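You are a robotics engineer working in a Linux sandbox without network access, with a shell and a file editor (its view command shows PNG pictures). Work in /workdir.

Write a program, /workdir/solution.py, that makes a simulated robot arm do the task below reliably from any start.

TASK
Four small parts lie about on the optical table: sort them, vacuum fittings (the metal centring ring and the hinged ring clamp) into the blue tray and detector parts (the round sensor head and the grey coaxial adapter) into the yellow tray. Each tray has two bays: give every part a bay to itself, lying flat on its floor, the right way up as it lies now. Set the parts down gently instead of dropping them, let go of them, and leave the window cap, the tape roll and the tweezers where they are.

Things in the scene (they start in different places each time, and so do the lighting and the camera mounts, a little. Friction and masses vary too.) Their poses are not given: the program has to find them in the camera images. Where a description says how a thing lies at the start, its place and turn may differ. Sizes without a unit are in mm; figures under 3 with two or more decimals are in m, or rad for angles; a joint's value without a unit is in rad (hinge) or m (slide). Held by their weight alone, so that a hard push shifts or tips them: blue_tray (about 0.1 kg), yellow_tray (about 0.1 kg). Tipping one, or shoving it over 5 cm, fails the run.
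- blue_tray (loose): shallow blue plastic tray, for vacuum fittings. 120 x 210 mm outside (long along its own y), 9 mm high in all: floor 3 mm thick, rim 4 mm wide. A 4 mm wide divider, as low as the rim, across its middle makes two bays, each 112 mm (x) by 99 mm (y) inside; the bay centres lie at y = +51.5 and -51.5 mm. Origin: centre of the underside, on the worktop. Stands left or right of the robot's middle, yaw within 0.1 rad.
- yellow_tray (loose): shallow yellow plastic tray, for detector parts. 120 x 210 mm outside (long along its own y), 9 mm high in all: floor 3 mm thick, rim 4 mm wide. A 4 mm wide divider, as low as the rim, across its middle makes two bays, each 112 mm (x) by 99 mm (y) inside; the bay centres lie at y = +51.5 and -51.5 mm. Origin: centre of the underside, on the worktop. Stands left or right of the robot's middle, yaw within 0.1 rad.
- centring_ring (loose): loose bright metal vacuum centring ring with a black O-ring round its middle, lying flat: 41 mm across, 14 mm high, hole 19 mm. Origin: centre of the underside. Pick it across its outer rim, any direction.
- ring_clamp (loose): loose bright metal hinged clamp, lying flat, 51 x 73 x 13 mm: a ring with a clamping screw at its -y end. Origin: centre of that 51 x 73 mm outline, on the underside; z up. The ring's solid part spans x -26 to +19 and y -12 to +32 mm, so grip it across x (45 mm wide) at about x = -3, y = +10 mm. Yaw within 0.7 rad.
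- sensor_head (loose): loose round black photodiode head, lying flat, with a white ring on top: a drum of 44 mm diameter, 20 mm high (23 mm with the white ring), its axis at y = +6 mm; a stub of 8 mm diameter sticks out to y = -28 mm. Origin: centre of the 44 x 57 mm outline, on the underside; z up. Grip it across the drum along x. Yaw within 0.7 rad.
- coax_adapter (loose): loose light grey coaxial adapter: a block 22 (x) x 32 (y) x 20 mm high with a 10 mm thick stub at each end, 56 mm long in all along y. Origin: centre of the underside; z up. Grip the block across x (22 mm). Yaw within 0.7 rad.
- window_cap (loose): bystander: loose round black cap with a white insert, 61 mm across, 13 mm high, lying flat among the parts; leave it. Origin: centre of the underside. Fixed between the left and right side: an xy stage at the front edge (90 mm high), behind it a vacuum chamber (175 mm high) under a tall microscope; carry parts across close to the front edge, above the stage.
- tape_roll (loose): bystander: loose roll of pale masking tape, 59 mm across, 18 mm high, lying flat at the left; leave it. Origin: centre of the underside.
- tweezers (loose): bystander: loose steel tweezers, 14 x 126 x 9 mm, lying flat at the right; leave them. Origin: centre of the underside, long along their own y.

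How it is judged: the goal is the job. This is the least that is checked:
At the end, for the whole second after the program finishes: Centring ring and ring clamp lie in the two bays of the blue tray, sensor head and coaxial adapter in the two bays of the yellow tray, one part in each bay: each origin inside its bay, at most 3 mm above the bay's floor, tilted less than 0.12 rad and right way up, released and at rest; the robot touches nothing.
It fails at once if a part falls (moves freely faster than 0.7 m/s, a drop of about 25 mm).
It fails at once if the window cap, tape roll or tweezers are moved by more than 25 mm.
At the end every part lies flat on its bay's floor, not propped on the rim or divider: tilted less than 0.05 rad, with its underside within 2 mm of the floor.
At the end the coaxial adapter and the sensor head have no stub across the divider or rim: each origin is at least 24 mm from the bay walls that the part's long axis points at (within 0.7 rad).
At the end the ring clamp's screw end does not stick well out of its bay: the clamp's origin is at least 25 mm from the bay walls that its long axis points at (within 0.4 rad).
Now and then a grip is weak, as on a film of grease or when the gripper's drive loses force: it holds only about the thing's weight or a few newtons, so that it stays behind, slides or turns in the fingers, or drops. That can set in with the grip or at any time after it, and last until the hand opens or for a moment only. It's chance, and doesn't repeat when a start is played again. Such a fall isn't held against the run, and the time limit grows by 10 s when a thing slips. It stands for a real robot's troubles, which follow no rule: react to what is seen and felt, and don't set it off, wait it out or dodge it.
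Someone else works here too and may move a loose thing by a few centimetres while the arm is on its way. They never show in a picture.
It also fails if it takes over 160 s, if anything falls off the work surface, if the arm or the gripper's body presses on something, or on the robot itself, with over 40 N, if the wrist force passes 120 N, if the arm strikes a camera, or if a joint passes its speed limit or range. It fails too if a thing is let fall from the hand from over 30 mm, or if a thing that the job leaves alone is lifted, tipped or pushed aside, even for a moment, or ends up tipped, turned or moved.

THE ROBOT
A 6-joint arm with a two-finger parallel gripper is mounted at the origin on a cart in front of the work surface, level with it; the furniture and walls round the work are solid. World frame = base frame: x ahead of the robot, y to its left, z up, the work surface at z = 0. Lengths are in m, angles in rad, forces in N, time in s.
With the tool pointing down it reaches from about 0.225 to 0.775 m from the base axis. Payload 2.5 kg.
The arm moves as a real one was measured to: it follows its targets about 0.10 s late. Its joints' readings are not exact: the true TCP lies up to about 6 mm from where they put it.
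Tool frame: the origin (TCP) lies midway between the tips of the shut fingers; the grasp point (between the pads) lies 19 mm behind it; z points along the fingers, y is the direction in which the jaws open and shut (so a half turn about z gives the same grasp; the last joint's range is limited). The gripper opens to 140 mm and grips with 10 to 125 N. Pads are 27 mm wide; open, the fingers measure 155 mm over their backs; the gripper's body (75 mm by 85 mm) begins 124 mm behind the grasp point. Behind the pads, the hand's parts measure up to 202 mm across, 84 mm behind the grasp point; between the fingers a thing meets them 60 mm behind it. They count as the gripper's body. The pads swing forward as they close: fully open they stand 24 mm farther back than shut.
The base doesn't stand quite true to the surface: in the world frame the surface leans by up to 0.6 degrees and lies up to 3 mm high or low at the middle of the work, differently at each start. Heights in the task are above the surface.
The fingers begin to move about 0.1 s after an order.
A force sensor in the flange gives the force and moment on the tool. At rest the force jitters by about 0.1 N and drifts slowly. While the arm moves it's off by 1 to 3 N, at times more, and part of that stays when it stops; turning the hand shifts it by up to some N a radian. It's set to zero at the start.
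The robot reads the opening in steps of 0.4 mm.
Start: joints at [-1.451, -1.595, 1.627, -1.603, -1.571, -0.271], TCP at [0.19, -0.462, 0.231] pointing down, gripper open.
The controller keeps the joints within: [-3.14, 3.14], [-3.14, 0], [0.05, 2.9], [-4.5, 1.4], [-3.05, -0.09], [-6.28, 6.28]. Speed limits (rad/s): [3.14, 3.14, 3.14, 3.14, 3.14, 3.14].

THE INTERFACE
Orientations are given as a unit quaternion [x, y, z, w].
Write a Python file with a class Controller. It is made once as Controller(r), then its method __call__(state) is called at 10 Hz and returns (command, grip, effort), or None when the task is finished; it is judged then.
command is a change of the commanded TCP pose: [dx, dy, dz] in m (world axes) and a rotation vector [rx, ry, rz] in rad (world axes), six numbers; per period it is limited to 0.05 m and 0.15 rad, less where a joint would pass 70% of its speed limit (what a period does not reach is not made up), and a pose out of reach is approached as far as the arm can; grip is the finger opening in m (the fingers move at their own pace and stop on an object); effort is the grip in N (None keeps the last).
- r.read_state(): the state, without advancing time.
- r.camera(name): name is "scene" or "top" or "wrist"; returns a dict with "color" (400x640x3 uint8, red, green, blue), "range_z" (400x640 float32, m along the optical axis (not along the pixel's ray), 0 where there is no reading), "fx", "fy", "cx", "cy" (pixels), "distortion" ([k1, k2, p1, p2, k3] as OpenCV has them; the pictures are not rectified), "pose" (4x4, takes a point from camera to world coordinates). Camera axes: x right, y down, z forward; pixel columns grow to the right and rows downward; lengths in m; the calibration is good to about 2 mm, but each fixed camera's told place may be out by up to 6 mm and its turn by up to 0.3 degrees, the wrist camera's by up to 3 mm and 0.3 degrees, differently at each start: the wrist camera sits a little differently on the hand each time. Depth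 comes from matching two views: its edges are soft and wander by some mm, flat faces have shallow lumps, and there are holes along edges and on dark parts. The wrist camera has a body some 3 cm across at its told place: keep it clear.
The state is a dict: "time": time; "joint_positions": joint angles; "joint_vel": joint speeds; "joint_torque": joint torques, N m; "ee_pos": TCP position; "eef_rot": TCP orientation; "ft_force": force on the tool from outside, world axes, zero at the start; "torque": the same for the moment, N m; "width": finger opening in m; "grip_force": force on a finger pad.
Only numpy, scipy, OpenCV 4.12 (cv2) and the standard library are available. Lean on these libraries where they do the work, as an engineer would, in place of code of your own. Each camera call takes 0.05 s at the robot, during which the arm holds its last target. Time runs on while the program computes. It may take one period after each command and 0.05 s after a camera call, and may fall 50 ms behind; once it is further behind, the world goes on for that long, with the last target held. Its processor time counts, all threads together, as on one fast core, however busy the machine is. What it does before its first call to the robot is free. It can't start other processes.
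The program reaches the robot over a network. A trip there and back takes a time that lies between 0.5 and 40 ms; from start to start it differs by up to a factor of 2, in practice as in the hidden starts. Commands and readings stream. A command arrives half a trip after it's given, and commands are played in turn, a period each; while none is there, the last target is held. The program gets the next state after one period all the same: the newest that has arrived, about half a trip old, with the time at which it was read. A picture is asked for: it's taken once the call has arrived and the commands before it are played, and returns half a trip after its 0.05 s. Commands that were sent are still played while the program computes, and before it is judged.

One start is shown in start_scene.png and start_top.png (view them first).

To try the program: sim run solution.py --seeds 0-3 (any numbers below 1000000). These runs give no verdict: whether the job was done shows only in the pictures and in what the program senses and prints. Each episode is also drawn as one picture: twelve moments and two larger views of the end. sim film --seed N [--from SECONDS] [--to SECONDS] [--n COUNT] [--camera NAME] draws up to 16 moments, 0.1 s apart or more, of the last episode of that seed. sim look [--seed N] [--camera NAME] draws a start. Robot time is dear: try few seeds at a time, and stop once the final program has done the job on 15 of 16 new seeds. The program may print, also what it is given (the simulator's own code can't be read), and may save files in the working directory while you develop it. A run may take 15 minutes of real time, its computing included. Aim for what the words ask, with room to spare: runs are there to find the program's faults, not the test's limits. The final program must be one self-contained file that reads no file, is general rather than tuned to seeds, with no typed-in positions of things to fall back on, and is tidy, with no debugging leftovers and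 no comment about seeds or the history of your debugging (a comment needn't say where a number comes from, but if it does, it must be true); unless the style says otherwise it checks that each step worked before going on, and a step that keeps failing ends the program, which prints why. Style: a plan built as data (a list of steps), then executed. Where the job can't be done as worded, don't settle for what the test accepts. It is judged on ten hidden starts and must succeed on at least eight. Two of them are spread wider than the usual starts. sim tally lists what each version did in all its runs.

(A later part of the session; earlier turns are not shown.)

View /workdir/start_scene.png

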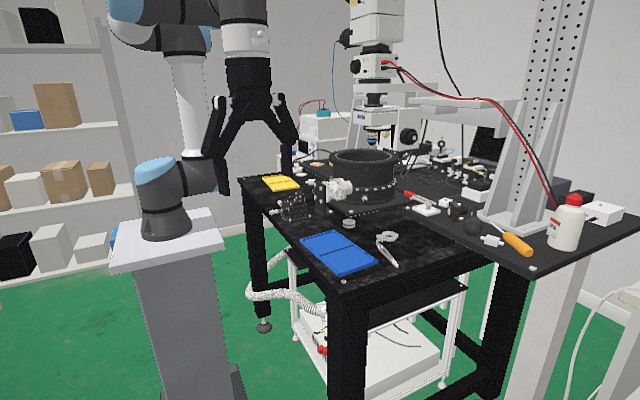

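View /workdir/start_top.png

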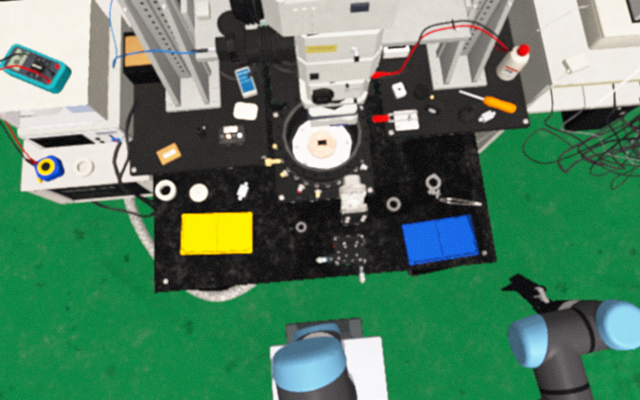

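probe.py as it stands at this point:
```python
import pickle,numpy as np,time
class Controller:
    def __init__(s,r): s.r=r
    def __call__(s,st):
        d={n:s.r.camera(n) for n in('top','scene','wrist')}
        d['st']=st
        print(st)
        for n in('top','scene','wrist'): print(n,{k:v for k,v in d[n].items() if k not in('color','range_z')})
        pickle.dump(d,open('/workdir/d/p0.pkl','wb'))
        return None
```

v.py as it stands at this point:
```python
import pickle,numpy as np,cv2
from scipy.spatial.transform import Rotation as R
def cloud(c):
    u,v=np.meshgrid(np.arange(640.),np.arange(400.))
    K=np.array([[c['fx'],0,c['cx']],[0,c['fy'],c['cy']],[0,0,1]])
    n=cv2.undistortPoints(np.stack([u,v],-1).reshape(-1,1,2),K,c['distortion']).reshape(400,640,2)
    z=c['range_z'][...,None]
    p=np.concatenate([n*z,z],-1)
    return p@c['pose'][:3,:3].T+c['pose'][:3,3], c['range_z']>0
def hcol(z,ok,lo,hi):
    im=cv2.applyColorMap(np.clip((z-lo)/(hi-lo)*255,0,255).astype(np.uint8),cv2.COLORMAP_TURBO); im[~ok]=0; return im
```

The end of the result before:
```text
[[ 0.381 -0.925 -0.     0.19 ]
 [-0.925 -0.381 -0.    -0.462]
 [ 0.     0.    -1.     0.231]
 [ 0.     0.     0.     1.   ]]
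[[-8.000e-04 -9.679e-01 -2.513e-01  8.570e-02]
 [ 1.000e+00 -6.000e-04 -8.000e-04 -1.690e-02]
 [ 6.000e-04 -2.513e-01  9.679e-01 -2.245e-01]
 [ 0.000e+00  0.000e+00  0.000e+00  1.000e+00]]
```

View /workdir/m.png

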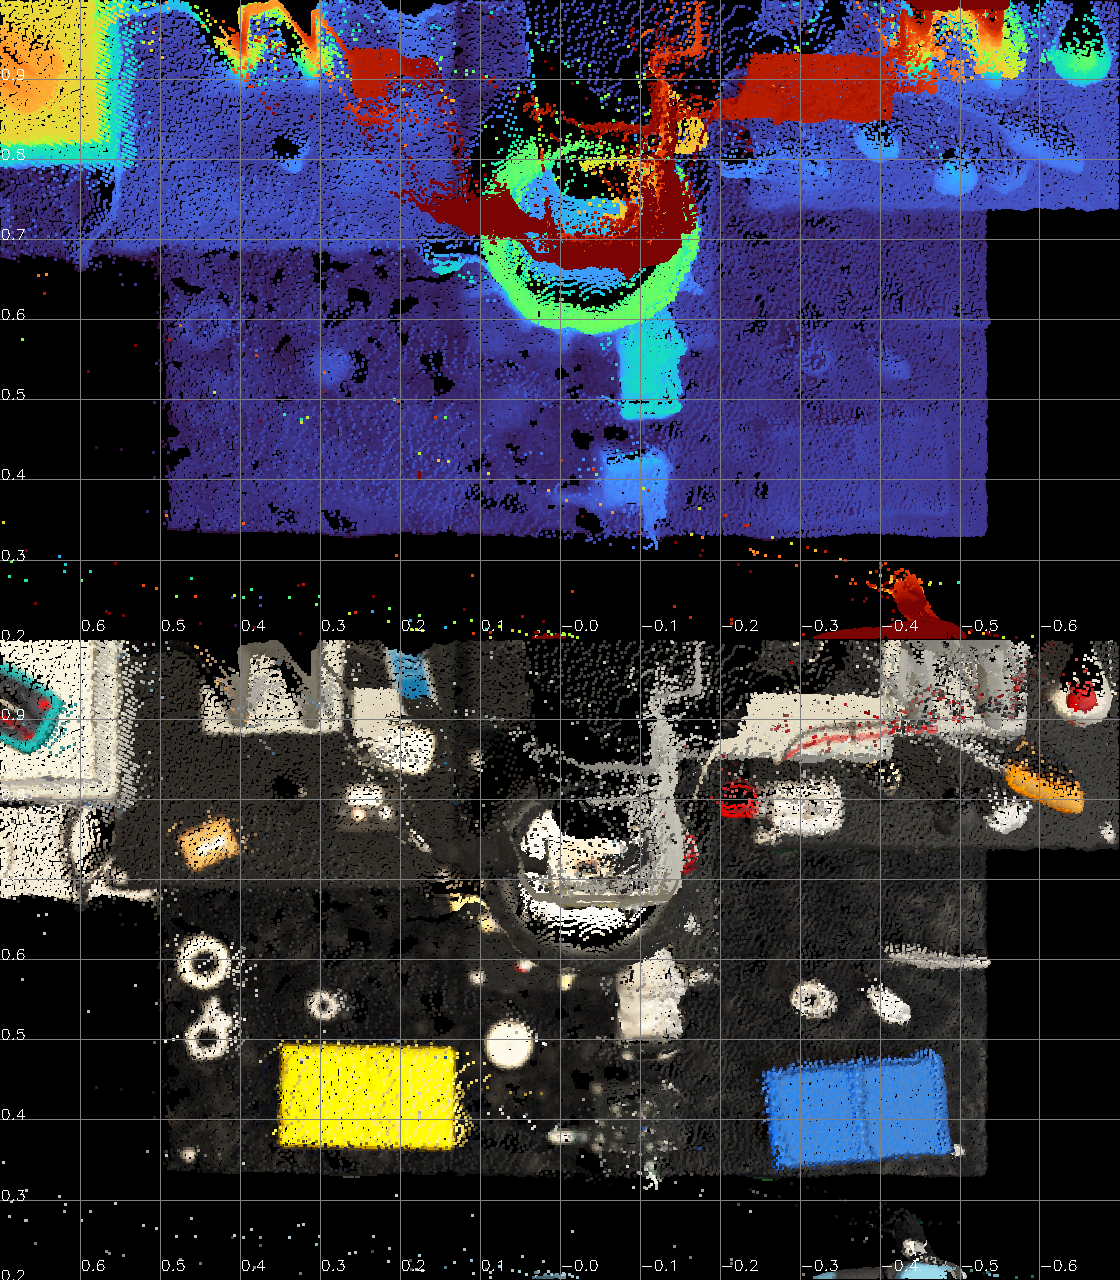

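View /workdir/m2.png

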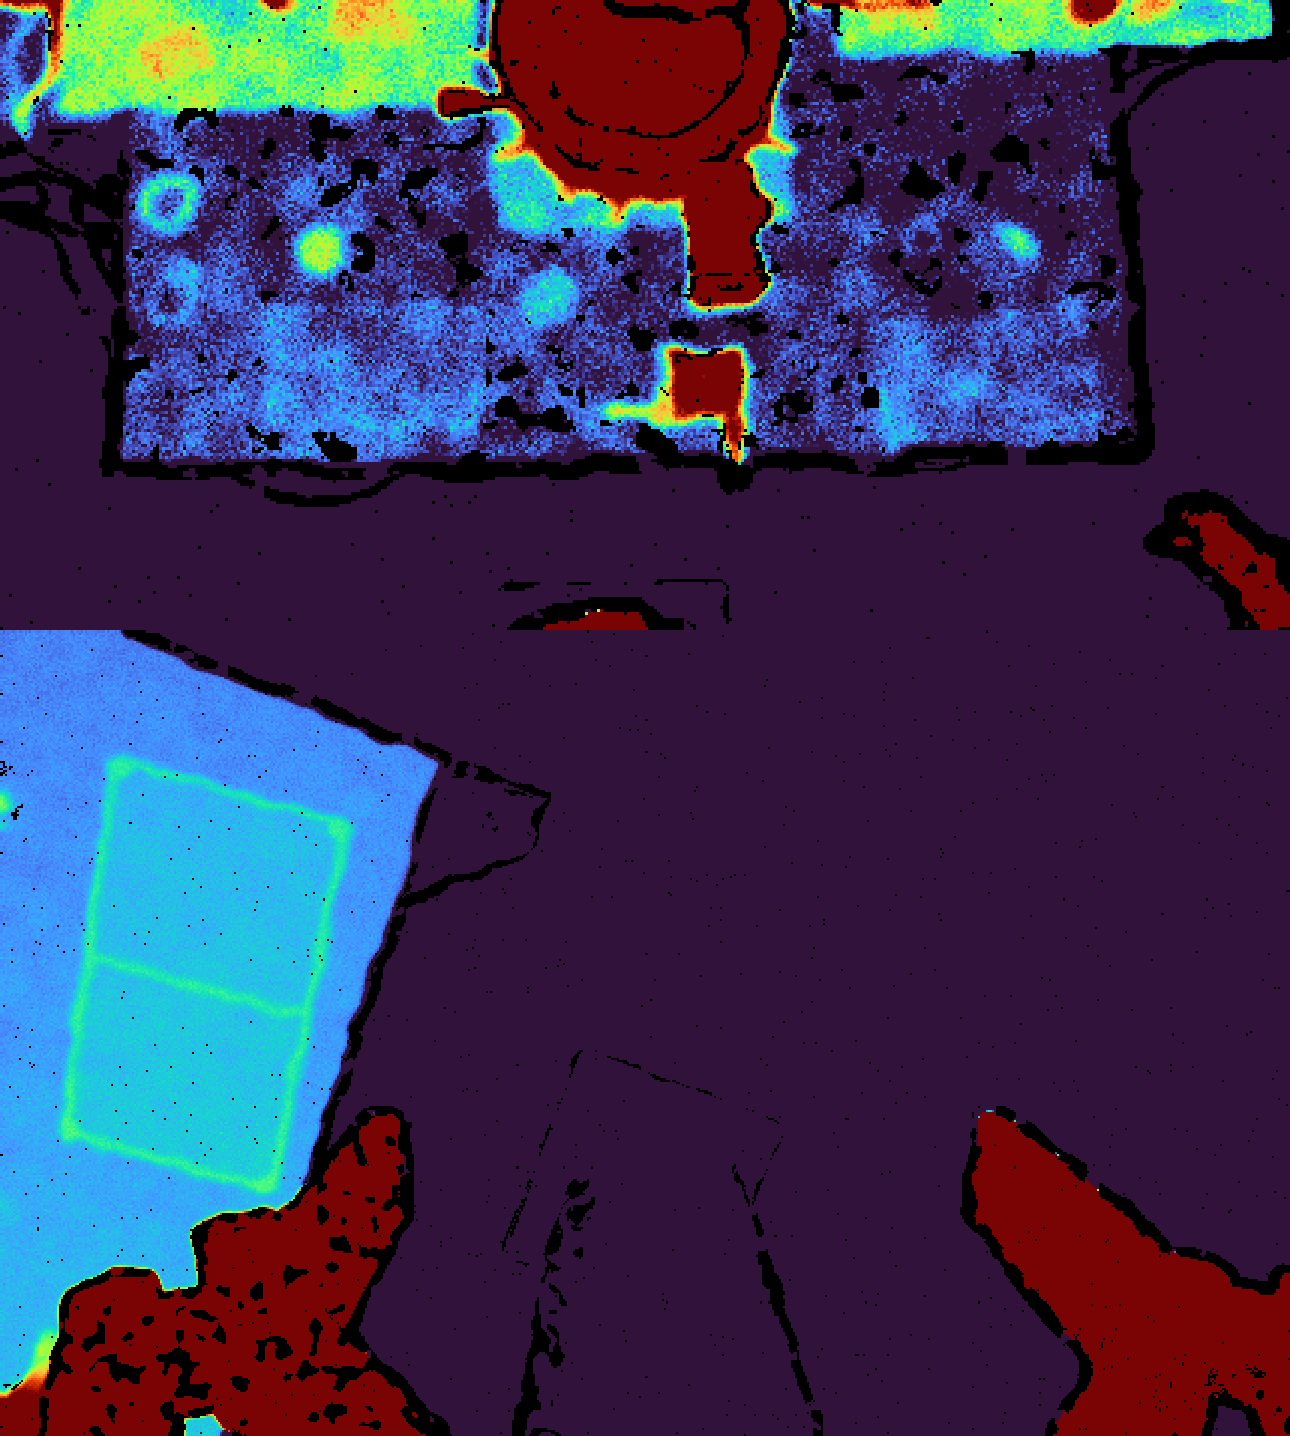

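```bash
cd /workdir; cat > probe.py <<'E'
import pickle,numpy as np,time
from scipy.spatial.transform import Rotation as R
def down(h): return R.from_euler('z',h)*R.from_euler('x',np.pi)
class Controller:
    def __init__(s,r): s.r=r; s.g=None; s.grip=.14; s.d=[]; s.log=[]
    def __call__(s,st):
        s.st=st; s.log.append(dict(st,cmd=getattr(s,'p',None),grip=s.grip))
        if s.g is None:
            s.p=st['ee_pos'].copy(); m=R.from_quat(st['eef_rot']).as_matrix(); s.h=np.arctan2(m[1,0],m[0,0]); s.g=s.run()
        c=next(s.g,None)
        if c is None:
            pickle.dump((s.d,s.log),open('/workdir/d/s_%d.pkl'%(time.time()*10%1e7),'wb')); return None
        return c,s.grip,40
    def go(s,p,h,w=4):
        p=np.array(p,float);p0=s.p.copy();h0=s.h
        n=int(max(np.linalg.norm(p-p0)/.035*1.57,abs(h-h0)/.14*1.57,4))+1
        for i in range(1,n+1):
            a=(1-np.cos(np.pi*i/n))/2;q=p0+a*(p-p0);g=h0+a*(h-h0)
            c=np.r_[q-s.p,0,0,g-s.h];s.p=q;s.h=g;yield c
        for i in range(w): yield np.zeros(6)
    def snap(s,t,n='wrist'): s.d.append((t,s.r.camera(n),s.r.read_state()))
    def run(s):
        s.snap('top','top');s.snap('scene','scene')
        for p in ([.43,-.33,.2],[.55,-.33,.2]):
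            yield from s.go(p,0);s.snap('R')
        s.grip=.07
        yield from s.go([.55,-.33,.08],0);s.snap('Rlow');s.snap('scene2','scene')
        s.grip=.14
        yield from s.go([.39,-.3,.2],0,0)
        yield from s.go([.39,.1,.2],0);s.snap('M')
        for p in ([.43,.3,.2],[.53,.3,.2]):
            yield from s.go(p,0);s.snap('L')
        s.grip=.07
        yield from s.go([.53,.3,.08],0);s.snap('Llow')
        s.grip=0
        yield from s.go([.53,.3,.08],0);s.snap('Lshut')
E
time sim run probe.py --seeds 1-4; ls d pics
```

```text
seed 1: ran (13.52 s)
  peaks (forces smoothed over 0.04 s; joint_speed as a share of its limit): {'wrist_N': 2.04, 'joint_speed': 0.26}
seed 2: ran (13.38 s)
  peaks (forces smoothed over 0.04 s; joint_speed as a share of its limit): {'wrist_N': 2.04, 'joint_speed': 0.26}; upsets: ['centring_ring was moved 19 mm at 3.4 s']
seed 3: ran (13.52 s)
  peaks (forces smoothed over 0.04 s; joint_speed as a share of its limit): {'wrist_N': 2.04, 'joint_speed': 0.26}; upsets: ['centring_ring was moved 25 mm at 8.4 s']
seed 4: ran (13.39 s)
  peaks (forces smoothed over 0.04 s; joint_speed as a share of its limit): {'wrist_N': 2.04, 'joint_speed': 0.26}
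seed 1 drawn, picture: /workdir/pics/film_5_1.png
seed 2 drawn, picture: /workdir/pics/film_5_2.png
seed 3 drawn, picture: /workdir/pics/film_5_3.png
seed 4 drawn, picture: /workdir/pics/film_5_4.png
4 run
d:
p0.pkl
s_2158007.pkl
s_2158012.pkl
s_2158059.pkl

pics:
film_5_1.png
film_5_2.png
film_5_3.png
film_5_4.png
look_1.png
look_2.png
look_3.png
look_4.png
look_5.png
look_6.png
look_7.png

real	0m53.985s
user	0m0.037s
sys	0m0.025s
```

```bash
cd /workdir; python3 -c "
from v import *
import glob
for k,f in enumerate(sorted(glob.glob('d/s_*'))):
  d,log=pickle.load(open(f,'rb'))
  w=[c for t,c,s in d if t[0] in 'RML']
  cv2.imwrite(f'm{k}.png',np.vstack([np.hstack([c['color'][...,::-1] for c in w[i:i+2]]) for i in (0,2,4,6)]))
  cv2.imwrite(f'h{k}.png',np.vstack([np.hstack([hcol(cloud(c)[0][...,2],c['range_z']>0,-.01,.035) for c in w[i:i+2]]) for i in (0,2,4,6)]))
cv2.imwrite('m.png',cv2.resize([c for t,c,s in d if t=='scene2'][0]['color'][:300,150:550,::-1],None,fx=3,fy=3))
"
```

View /workdir/m0.png

View /workdir/h0.png

View /workdir/m.png

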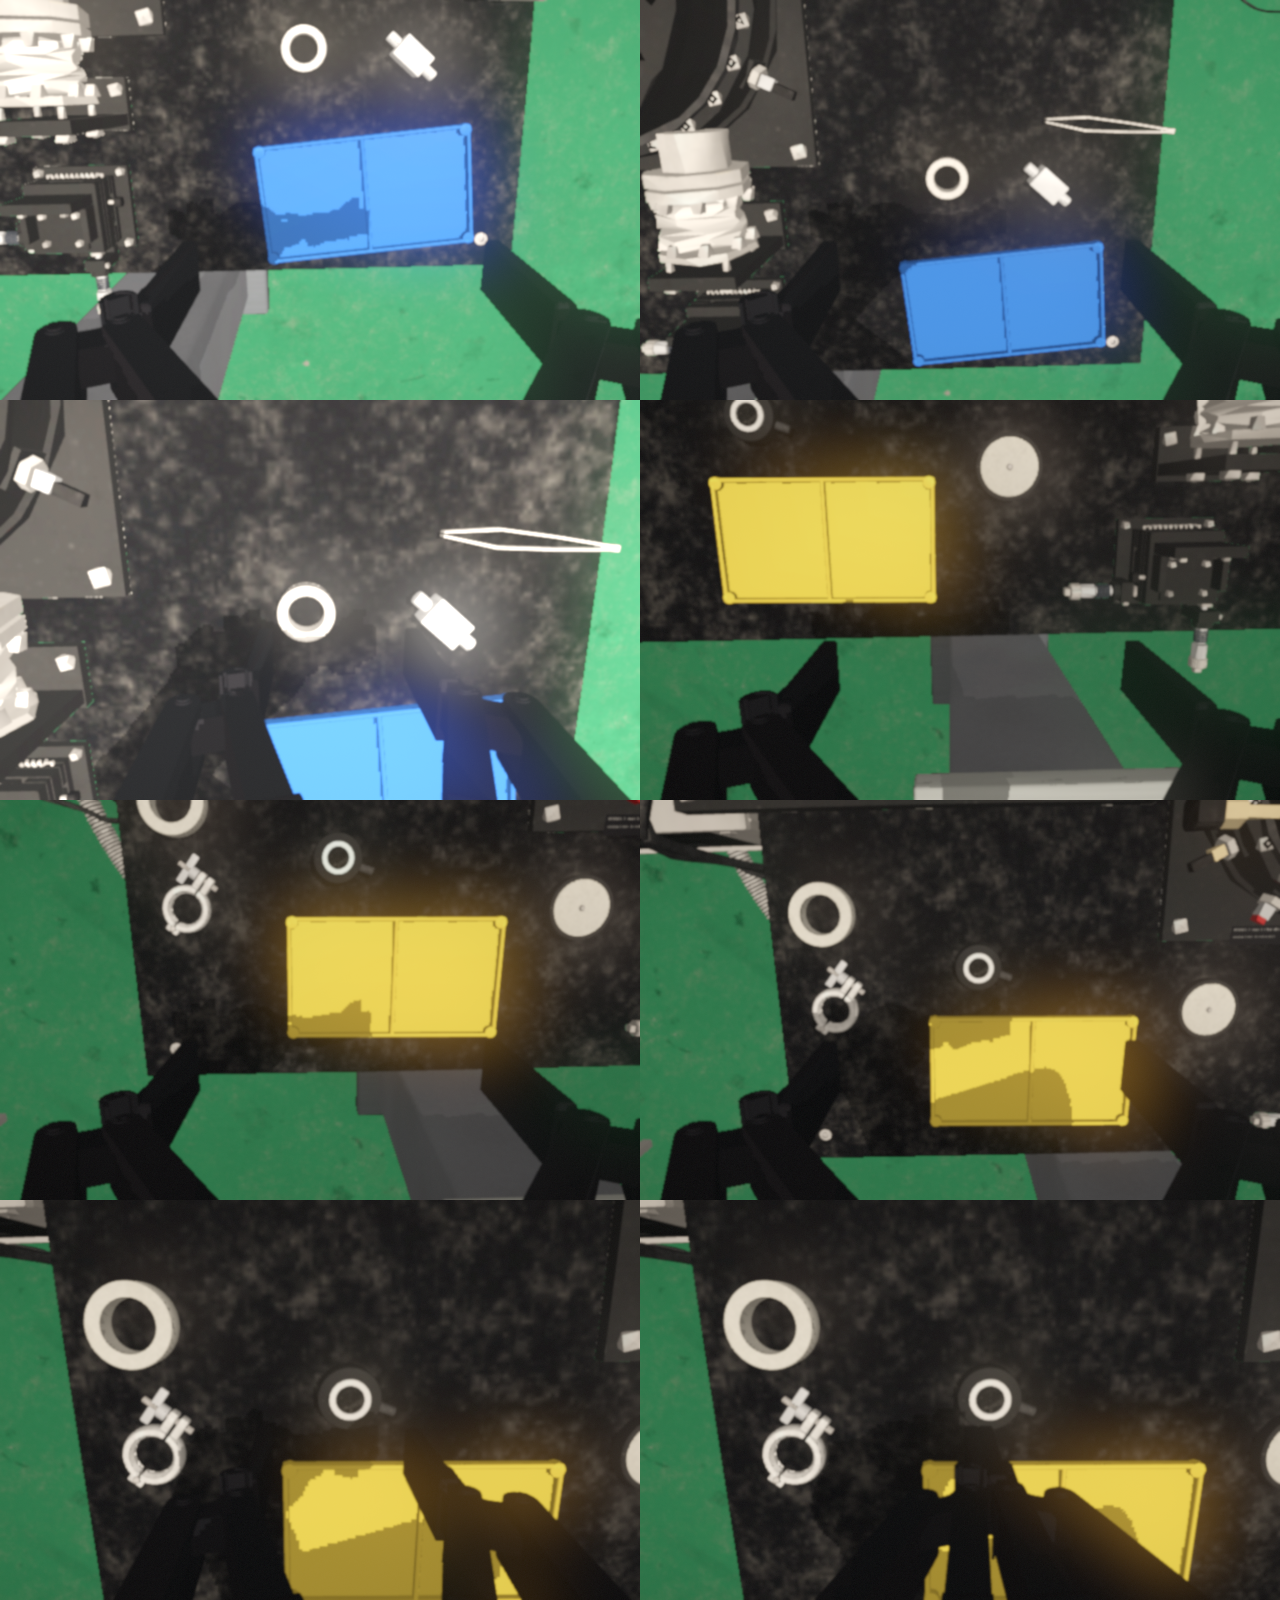

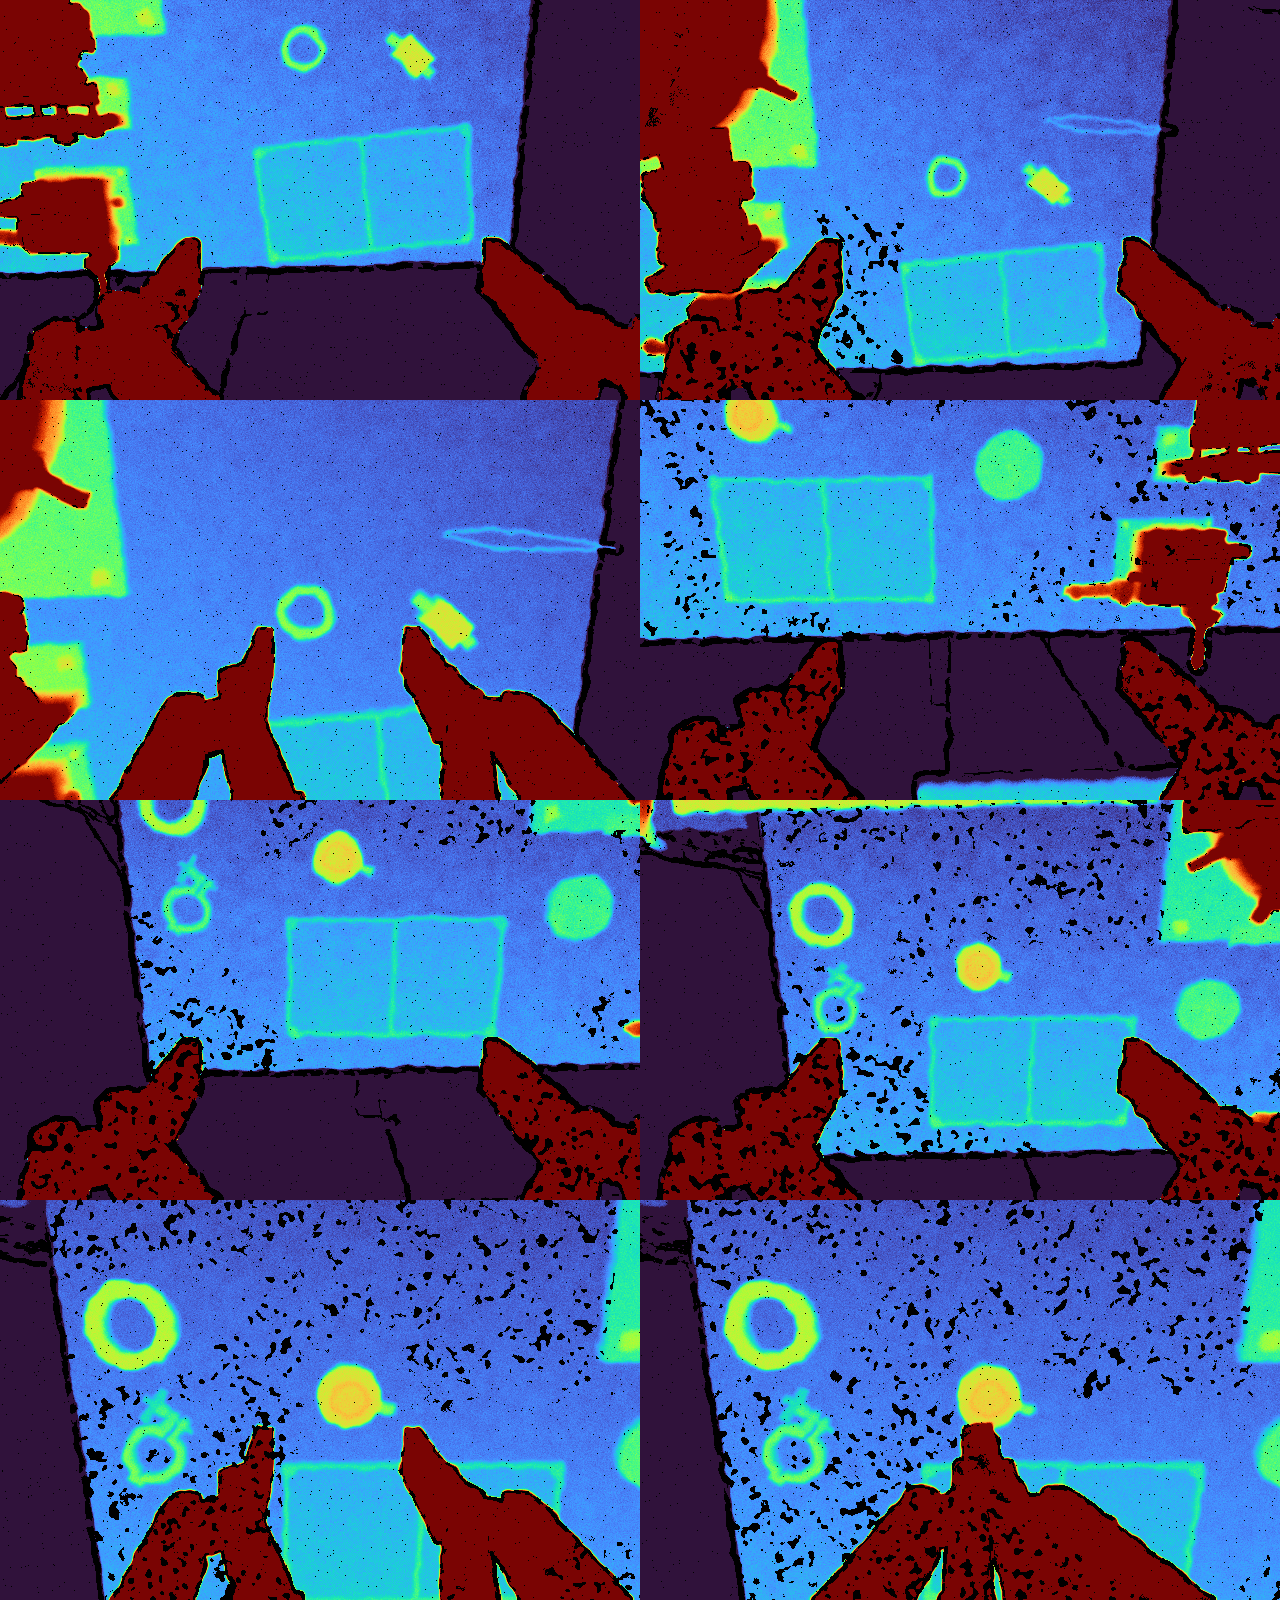

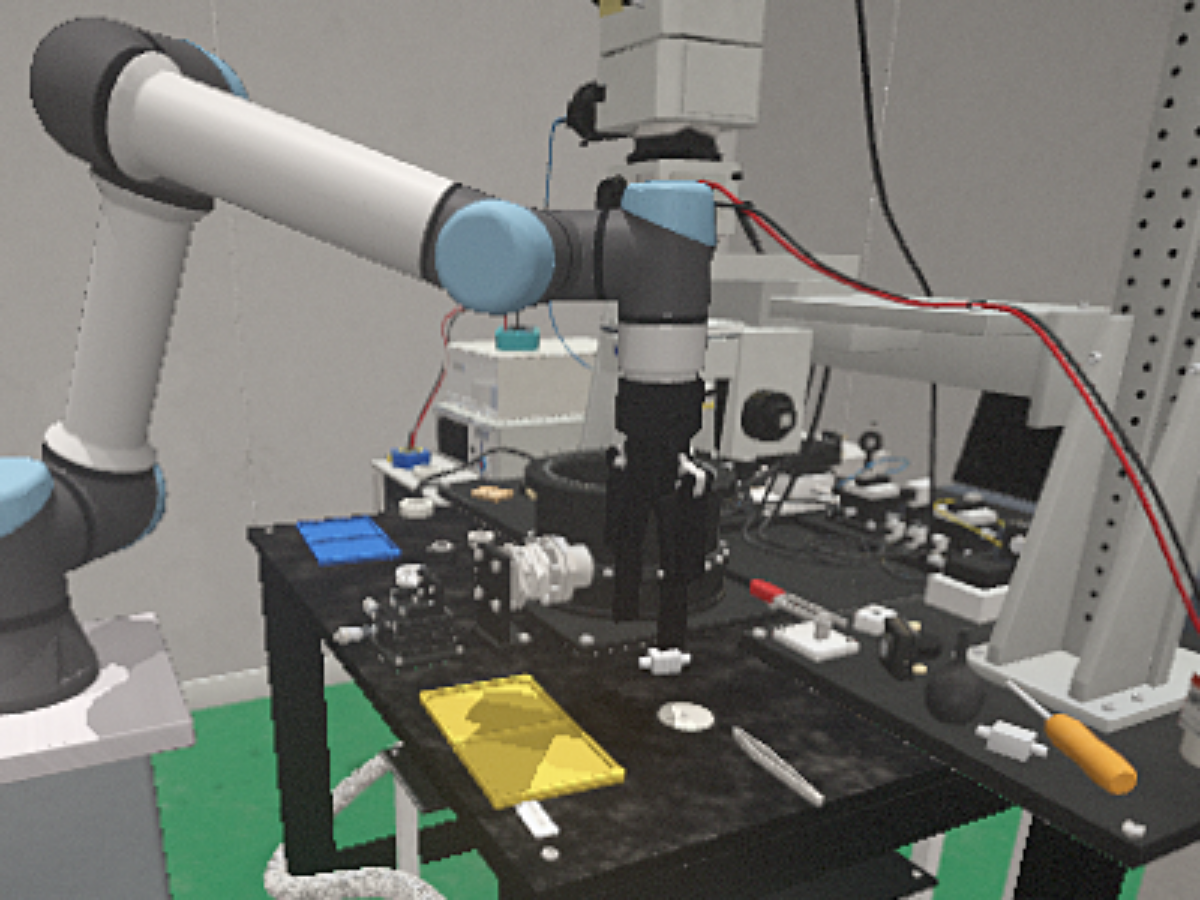

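```bash
cd /workdir; cat > a1.py <<'E'
from v import *
import glob
def plane(P,ok):
    p=P[::4,::4][ok[::4,::4]];p=p[(abs(p[:,2])<.02)&(p[:,0]>.33)]
    A=np.c_[p[:,:2],np.ones(len(p))];c=np.array([0,0,np.percentile(p[:,2],30)])
    for t in(.005,.003,.002,.0012,.001,.001):
        k=abs(p[:,2]-A@c)<t;c=np.linalg.lstsq(A[k],p[k,2],rcond=None)[0]
    return c,np.std((p[:,2]-A@c)[k])
tiles=[];hand=np.zeros((800,1500,3),np.uint8)
for k,f in enumerate(sorted(glob.glob('d/s_*'))):
  d,log=pickle.load(open(f,'rb'))
  for t,c,s in d:
    if t[0] not in 'RML':continue
    P,ok=cloud(c);pl,sd=plane(P,ok)
    T=np.eye(4);T[:3,:3]=R.from_quat(s['eef_rot']).as_matrix();T[:3,3]=s['ee_pos']
    print(k,t,np.round(pl[:2],4),round(pl@[*s['ee_pos'][:2],1],4),round(sd,5),s['ee_pos'].round(4),(np.linalg.inv(T)@c['pose'])[:3,3].round(4),s['width'],s['ft_force'].round(1))
    Q=(P[ok]-T[:3,3])@T[:3,:3]
    if k==0 and t in('Llow','Lshut','L'):
      j=['Llow','Lshut','L'].index(t)
      q=Q[(Q[:,2]<.02)&(abs(Q[:,0])<.06)&(abs(Q[:,1])<.12)]
      hand[np.clip((q[:,2]*2000+350).astype(int),0,399),(q[:,1]*2000+250+500*j).astype(int)]=255
      hand[np.clip((q[:,2]*2000+750).astype(int),0,799),(q[:,0]*2000+250+500*j).astype(int)]=255
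    if t in('Llow','Rlow'):
      h=P[...,2]-(P[...,:2]@pl[:2]+pl[2]);m=ok&(h<.05)
      y0=.52 if t[0]=='L' else -.2
      r=((.66-P[m][:,0])/.001).astype(int);cc=((y0-P[m][:,1])/.001).astype(int);g=(r>=0)&(r<220)&(cc>=0)&(cc<340)
      H=np.full((220,340),-1.);np.maximum.at(H,(r[g],cc[g]),h[m][g]);tiles.append(cv2.resize(hcol(H,H>-1,-.002,.025),None,fx=2.5,fy=2.5,interpolation=0))
for y in range(10,800,40):hand[y,:,1]|=90
for x in range(10,1500,40):hand[:,x,1]|=90
hand[350,:,2]=hand[750,:,2]=255;hand[:,250::500,2]=255
cv2.imwrite('m2.png',hand)
cv2.imwrite('m.png',np.vstack([np.hstack(tiles[i:i+2]) for i in range(0,len(tiles),2)]))
for l in log[::1][:75]: print(round(l['time'],2),None if l['cmd'] is None else (l['cmd']-l['ee_pos']).round(4),l['ft_force'].round(1),l['grip'],round(l['width'],4))
E
python3 a1.py
```

View /workdir/m.png

View /workdir/m2.png

```text
0 R [-0.018   0.0077] -0.0013 0.00054 [ 0.43 -0.33  0.2 ] [ 0.0857 -0.0169 -0.2245] 0.13986 [ 1.5  5.9 -0.1]
0 R [-0.0143  0.009 ] -0.0031 0.00053 [ 0.55 -0.33  0.2 ] [ 0.0857 -0.0169 -0.2245] 0.13986 [1.7 6.3 0.1]
0 Rlow [-0.0134  0.0092] -0.0031 0.00051 [ 0.55 -0.33  0.08] [ 0.0857 -0.0169 -0.2245] 0.06993 [2.2 6.5 0.5]
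0 M [-0.0179  0.0057] -0.0016 0.00053 [0.39 0.1  0.2 ] [ 0.0857 -0.0169 -0.2245] 0.13986 [2.  5.8 0.1]
0 L [-0.0196  0.0016] -0.0023 0.00052 [0.43 0.3  0.2 ] [ 0.0857 -0.0169 -0.2245] 0.13986 [1.7 6.  0.1]
0 L [-0.0191  0.002 ] -0.0033 0.00053 [0.53 0.3  0.2 ] [ 0.0857 -0.0168 -0.2245] 0.13986 [ 1.4  6.  -0.4]
0 Llow [-0.0191  0.0024] -0.0032 0.00051 [0.53 0.3  0.08] [ 0.0857 -0.0169 -0.2245] 0.06993 [2.3 6.2 0.4]
0 Lshut [-0.0185  0.0021] -0.0032 0.00051 [0.53 0.3  0.08] [ 0.0857 -0.0169 -0.2245] 0.0 [2.2 6.3 0.3]
1 R [0.0006 0.011 ] -0.0029 0.00056 [ 0.43 -0.33  0.2 ] [ 0.0857 -0.0169 -0.2245] 0.13986 [-2.2 -0.3 -0.3]
1 R [0.0031 0.0131] -0.0025 0.00054 [ 0.55 -0.33  0.2 ] [ 0.0857 -0.0169 -0.2245] 0.13986 [-2.  -0.  -0.3]
1 Rlow [0.0041 0.0143] -0.0033 0.00051 [ 0.55 -0.33  0.08] [ 0.0857 -0.0169 -0.2245] 0.06993 [-1.8  0.5  0. ]
1 M [0.0004 0.0111] -0.0026 0.00053 [0.39 0.1  0.2 ] [ 0.0857 -0.0169 -0.2245] 0.13986 [-1.8 -0.4 -0.6]
1 L [-0.0011  0.0072] -0.0017 0.00053 [0.43 0.3  0.2 ] [ 0.0857 -0.0169 -0.2245] 0.13986 [-2.  -0.2 -0.5]
1 L [-0.0015  0.0076] -0.0009 0.00052 [0.53 0.3  0.2 ] [ 0.0857 -0.0169 -0.2245] 0.13986 [-2.5  0.1 -0.6]
1 Llow [-0.0018  0.007 ] -0.0016 0.00051 [0.53 0.3  0.08] [ 0.0857 -0.0169 -0.2245] 0.06993 [-1.8  0.2  0.1]
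1 Lshut [-0.0007  0.007 ] -0.0017 0.00051 [0.53 0.3  0.08] [ 0.0857 -0.0169 -0.2245] 0.0 [-2.1  0.4  0.2]
2 R [-0.0121  0.0088] -0.0006 0.00054 [ 0.43 -0.33  0.2 ] [ 0.0857 -0.0169 -0.2245] 0.13986 [ 4.2 -1.8 -0.2]
2 R [-0.0124  0.0085] -0.0017 0.00053 [ 0.55 -0.33  0.2 ] [ 0.0857 -0.0169 -0.2245] 0.13986 [ 4.4 -1.5  0.2]
2 Rlow [-0.0116  0.0079] -0.0018 0.00051 [ 0.55 -0.33  0.08] [ 0.0857 -0.0169 -0.2245] 0.06993 [ 4.5 -1.4  0.5]
2 M [-0.015   0.0051] -0.0012 0.00053 [0.39 0.1  0.2 ] [ 0.0857 -0.0169 -0.2245] 0.13986 [ 4.9 -2.   0. ]
2 L [-0.0169  0.0008] -0.0019 0.00054 [0.43 0.3  0.2 ] [ 0.0857 -0.0169 -0.2245] 0.13986 [ 4.6 -2.3  0. ]
2 L [-0.0158  0.001 ] -0.0027 0.00053 [0.53 0.3  0.2 ] [ 0.0857 -0.0169 -0.2245] 0.13986 [ 4.3 -1.8 -0.3]
2 Llow [-0.0172  0.0009] -0.0027 0.00051 [0.53 0.3  0.08] [ 0.0857 -0.0169 -0.2245] 0.06993 [ 4.3 -1.5  0.4]
2 Lshut [-0.0164  0.0007] -0.0028 0.00051 [0.53 0.3  0.08] [ 0.0857 -0.0169 -0.2245] 0.0 [ 4.4 -1.5  0.4]
0.0 None [0. 0. 0.] 0.14 0.1399
0.25 [ 0.0027  0.0015 -0.0003] [-0.5 -0.3  0.5] 0.14 0.1399
0.35 [ 0.0086  0.0048 -0.0011] [-1.2 -0.7  0.1] 0.14 0.1399
0.45 [ 0.0148  0.0083 -0.0019] [-1.2  0.2  0.4] 0.14 0.1399
0.55 [ 0.0203  0.0114 -0.0026] [-1.7 -0.8 -0.8] 0.14 0.1399
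0.65 [ 0.0248  0.0139 -0.0032] [-0.1 -1.4  0.4] 0.14 0.1399
0.75 [ 0.028   0.0158 -0.0037] [-0.8 -0.4 -0. ] 0.14 0.1399
0.85 [ 0.0299  0.0169 -0.0039] [ 0.9 -0.1 -0.1] 0.14 0.1399
0.95 [ 0.0302  0.0172 -0.004 ] [ 2.2 -1.7 -1.5] 0.14 0.1399
1.05 [ 0.0291  0.0165 -0.0039] [ 2.9 -0.   0.9] 0.14 0.1399
1.15 [ 0.0265  0.015  -0.0035] [ 3.  -1.1  1. ] 0.14 0.1399
1.25 [ 0.0226  0.0127 -0.003 ] [ 4.1 -1.3 -0.1] 0.14 0.1399
1.35 [ 0.0175  0.0098 -0.0023] [ 4.8 -1.4 -0.4] 0.14 0.1399
1.45 [ 0.0116  0.0064 -0.0015] [ 5.8 -1.2 -0.6] 0.14 0.1399
1.55 [ 0.005   0.0027 -0.0006] [ 4.7 -1.6 -0.4] 0.14 0.1399
1.65 [ 0.0009  0.0004 -0.0001] [ 4.6 -2.1 -0.1] 0.14 0.1399
1.75 [ 0.0001 -0.      0.    ] [ 4.5 -2.  -0.1] 0.14 0.1399
1.85 [-0.  0.  0.] [ 4.2 -1.9 -0.1] 0.14 0.1399
1.95 [0. 0. 0.] [ 4.3 -1.9  0.1] 0.14 0.1399
2.12 [ 0.0071  0.     -0.    ] [ 2.8 -1.7  0.1] 0.14 0.1399
2.23 [ 0.0213  0.0001 -0.0002] [ 1.9 -1.6  0.2] 0.14 0.1399
2.33 [ 0.0319  0.0004 -0.0004] [ 2.2 -1.1  0.3] 0.14 0.1399
2.42 [ 0.0341  0.0005 -0.0005] [ 3.9 -2.  -0.1] 0.14 0.1399
2.52 [ 0.0271  0.0004 -0.0003] [ 4.8 -1.8  0.4] 0.14 0.1399
2.62 [0.0129 0.0001 0.    ] [ 5.9 -1.7  0.5] 0.14 0.1399
2.73 [ 0.0024 -0.0001  0.0003] [ 5.2 -1.2  0.1] 0.14 0.1399
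2.83 [ 0.0002 -0.0001  0.0002] [ 4.5 -1.3  0.3] 0.14 0.1399
2.92 [ 0.     -0.      0.0001] [ 4.3 -1.2  0.3] 0.14 0.1399
3.02 [0. 0. 0.] [ 4.3 -1.6  0.1] 0.14 0.1399
3.21 [-0.0001  0.0001 -0.0072] [ 5.  -1.4  1.6] 0.07 0.1399
3.31 [-0.0004  0.0003 -0.0217] [ 5.2 -2.   3.2] 0.07 0.124
3.41 [-0.0005  0.0004 -0.0322] [ 5.4 -1.8  2.1] 0.07 0.099
3.51 [-0.0004  0.0004 -0.0341] [ 4.  -1.4  1.7] 0.07 0.0741
3.61 [-0.0002  0.0001 -0.0269] [ 4.9  0.3 -0.6] 0.07 0.0699
3.71 [ 0.0002 -0.0002 -0.0125] [ 4.5 -1.1 -1.2] 0.07 0.0699
3.81 [ 0.0003 -0.0003 -0.0019] [ 4.3 -1.9 -0.9] 0.07 0.0699
3.91 [ 0.0001 -0.0001 -0.    ] [ 4.6 -1.4 -0.1] 0.07 0.0699
4.01 [ 0. -0.  0.] [ 4.4 -1.4  0.3] 0.07 0.0699
4.11 [ 0. -0.  0.] [ 4.5 -1.4  0.3] 0.07 0.0699
4.37 [-0.0034  0.0006  0.0027] [ 5.1 -1.5 -0.5] 0.14 0.0699
4.47 [-0.0108  0.0019  0.0085] [ 5.7 -1.5 -1.2] 0.14 0.0862
4.57 [-0.0182  0.0033  0.014 ] [ 5.7 -0.6 -1.4] 0.14 0.1111
4.67 [-0.0239  0.0045  0.0182] [ 6.2 -1.1 -1.1] 0.14 0.1361
4.77 [-0.0273  0.0053  0.0205] [ 6.1 -2.9  0. ] 0.14 0.1399
4.87 [-0.0281  0.0056  0.0208] [ 6.1 -0.   1.2] 0.14 0.1399
4.97 [-0.026   0.0052  0.0192] [ 3.7 -0.9 -0.3] 0.14 0.1399
5.07 [-0.0214  0.0044  0.0157] [ 4.  -0.1 -0.6] 0.14 0.1399
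5.17 [-0.0148  0.0031  0.0106] [ 4.6 -1.   0. ] 0.14 0.1399
5.27 [-0.0067  0.0015  0.0045] [ 4.4 -1.7  1. ] 0.14 0.1399
5.37 [-0.0013  0.0031  0.0006] [ 3.8 -1.5  0.1] 0.14 0.1399
5.47 [-0.0001  0.0088  0.    ] [ 4.4 -2.8 -0.2] 0.14 0.1399
5.57 [-0.      0.0152  0.    ] [ 4.9 -2.4  0.2] 0.14 0.1399
5.67 [-0.      0.0213  0.0001] [ 4.9 -3.3  0.5] 0.14 0.1399
5.77 [-0.0001  0.0268  0.    ] [ 4.7 -3.3  0.4] 0.14 0.1399
5.87 [-0.0002  0.0314 -0.    ] [ 4.2 -3.2 -0.4] 0.14 0.1399
5.97 [-0.0004  0.0351 -0.    ] [ 5.  -3.1 -1. ] 0.14 0.1399
6.07 [-0.0005  0.0377 -0.0001] [ 5.1 -2.4 -0.4] 0.14 0.1399
6.17 [-0.0006  0.0391 -0.0001] [ 4.4 -2.1 -1.1] 0.14 0.1399
6.27 [-0.0006  0.0394 -0.0001] [ 4.  -2.6 -0.6] 0.14 0.1399
6.37 [-0.0006  0.0386 -0.0001] [ 3.9 -1.6 -0.2] 0.14 0.1399
6.47 [-0.0007  0.0365 -0.0001] [ 3.8 -3.  -1.1] 0.14 0.1399
6.57 [-0.0005  0.0334 -0.0001] [ 5.1 -0.8 -0.1] 0.14 0.1399
6.67 [-0.0004  0.0292 -0.    ] [ 4.8 -1.9 -0. ] 0.14 0.1399
6.77 [-0.0003  0.0241 -0.0001] [ 4.4 -1.1 -1. ] 0.14 0.1399
6.87 [-0.0002  0.0183 -0.    ] [ 4.6 -1.2 -0.6] 0.14 0.1399
6.97 [-0.0001  0.0119 -0.    ] [ 5.5 -1.4 -0.1] 0.14 0.1399
7.07 [-0.      0.0051 -0.    ] [ 4.3 -1.6  0.2] 0.14 0.1399
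7.17 [ 0.      0.0009 -0.    ] [ 4.7 -1.6 -0.1] 0.14 0.1399
7.27 [0.     0.0001 0.    ] [ 4.7 -1.9  0.2] 0.14 0.1399
7.37 [ 0. -0. -0.] [ 5.  -1.9  0.1] 0.14 0.1399
7.47 [ 0. -0. -0.] [ 5.  -1.9 -0.2] 0.14 0.1399
7.65 [0.0009 0.0043 0.    ] [ 4.6 -2.2  0.1] 0.14 0.1399
7.75 [0.0027 0.0137 0.    ] [ 4.6 -3.3 -0.2] 0.14 0.1399
7.85 [ 0.0044  0.0231 -0.0001] [ 4.5 -3.4  0.4] 0.14 0.1399
7.95 [ 0.0057  0.0303 -0.0002] [ 3.9 -1.2 -0.2] 0.14 0.1399
```

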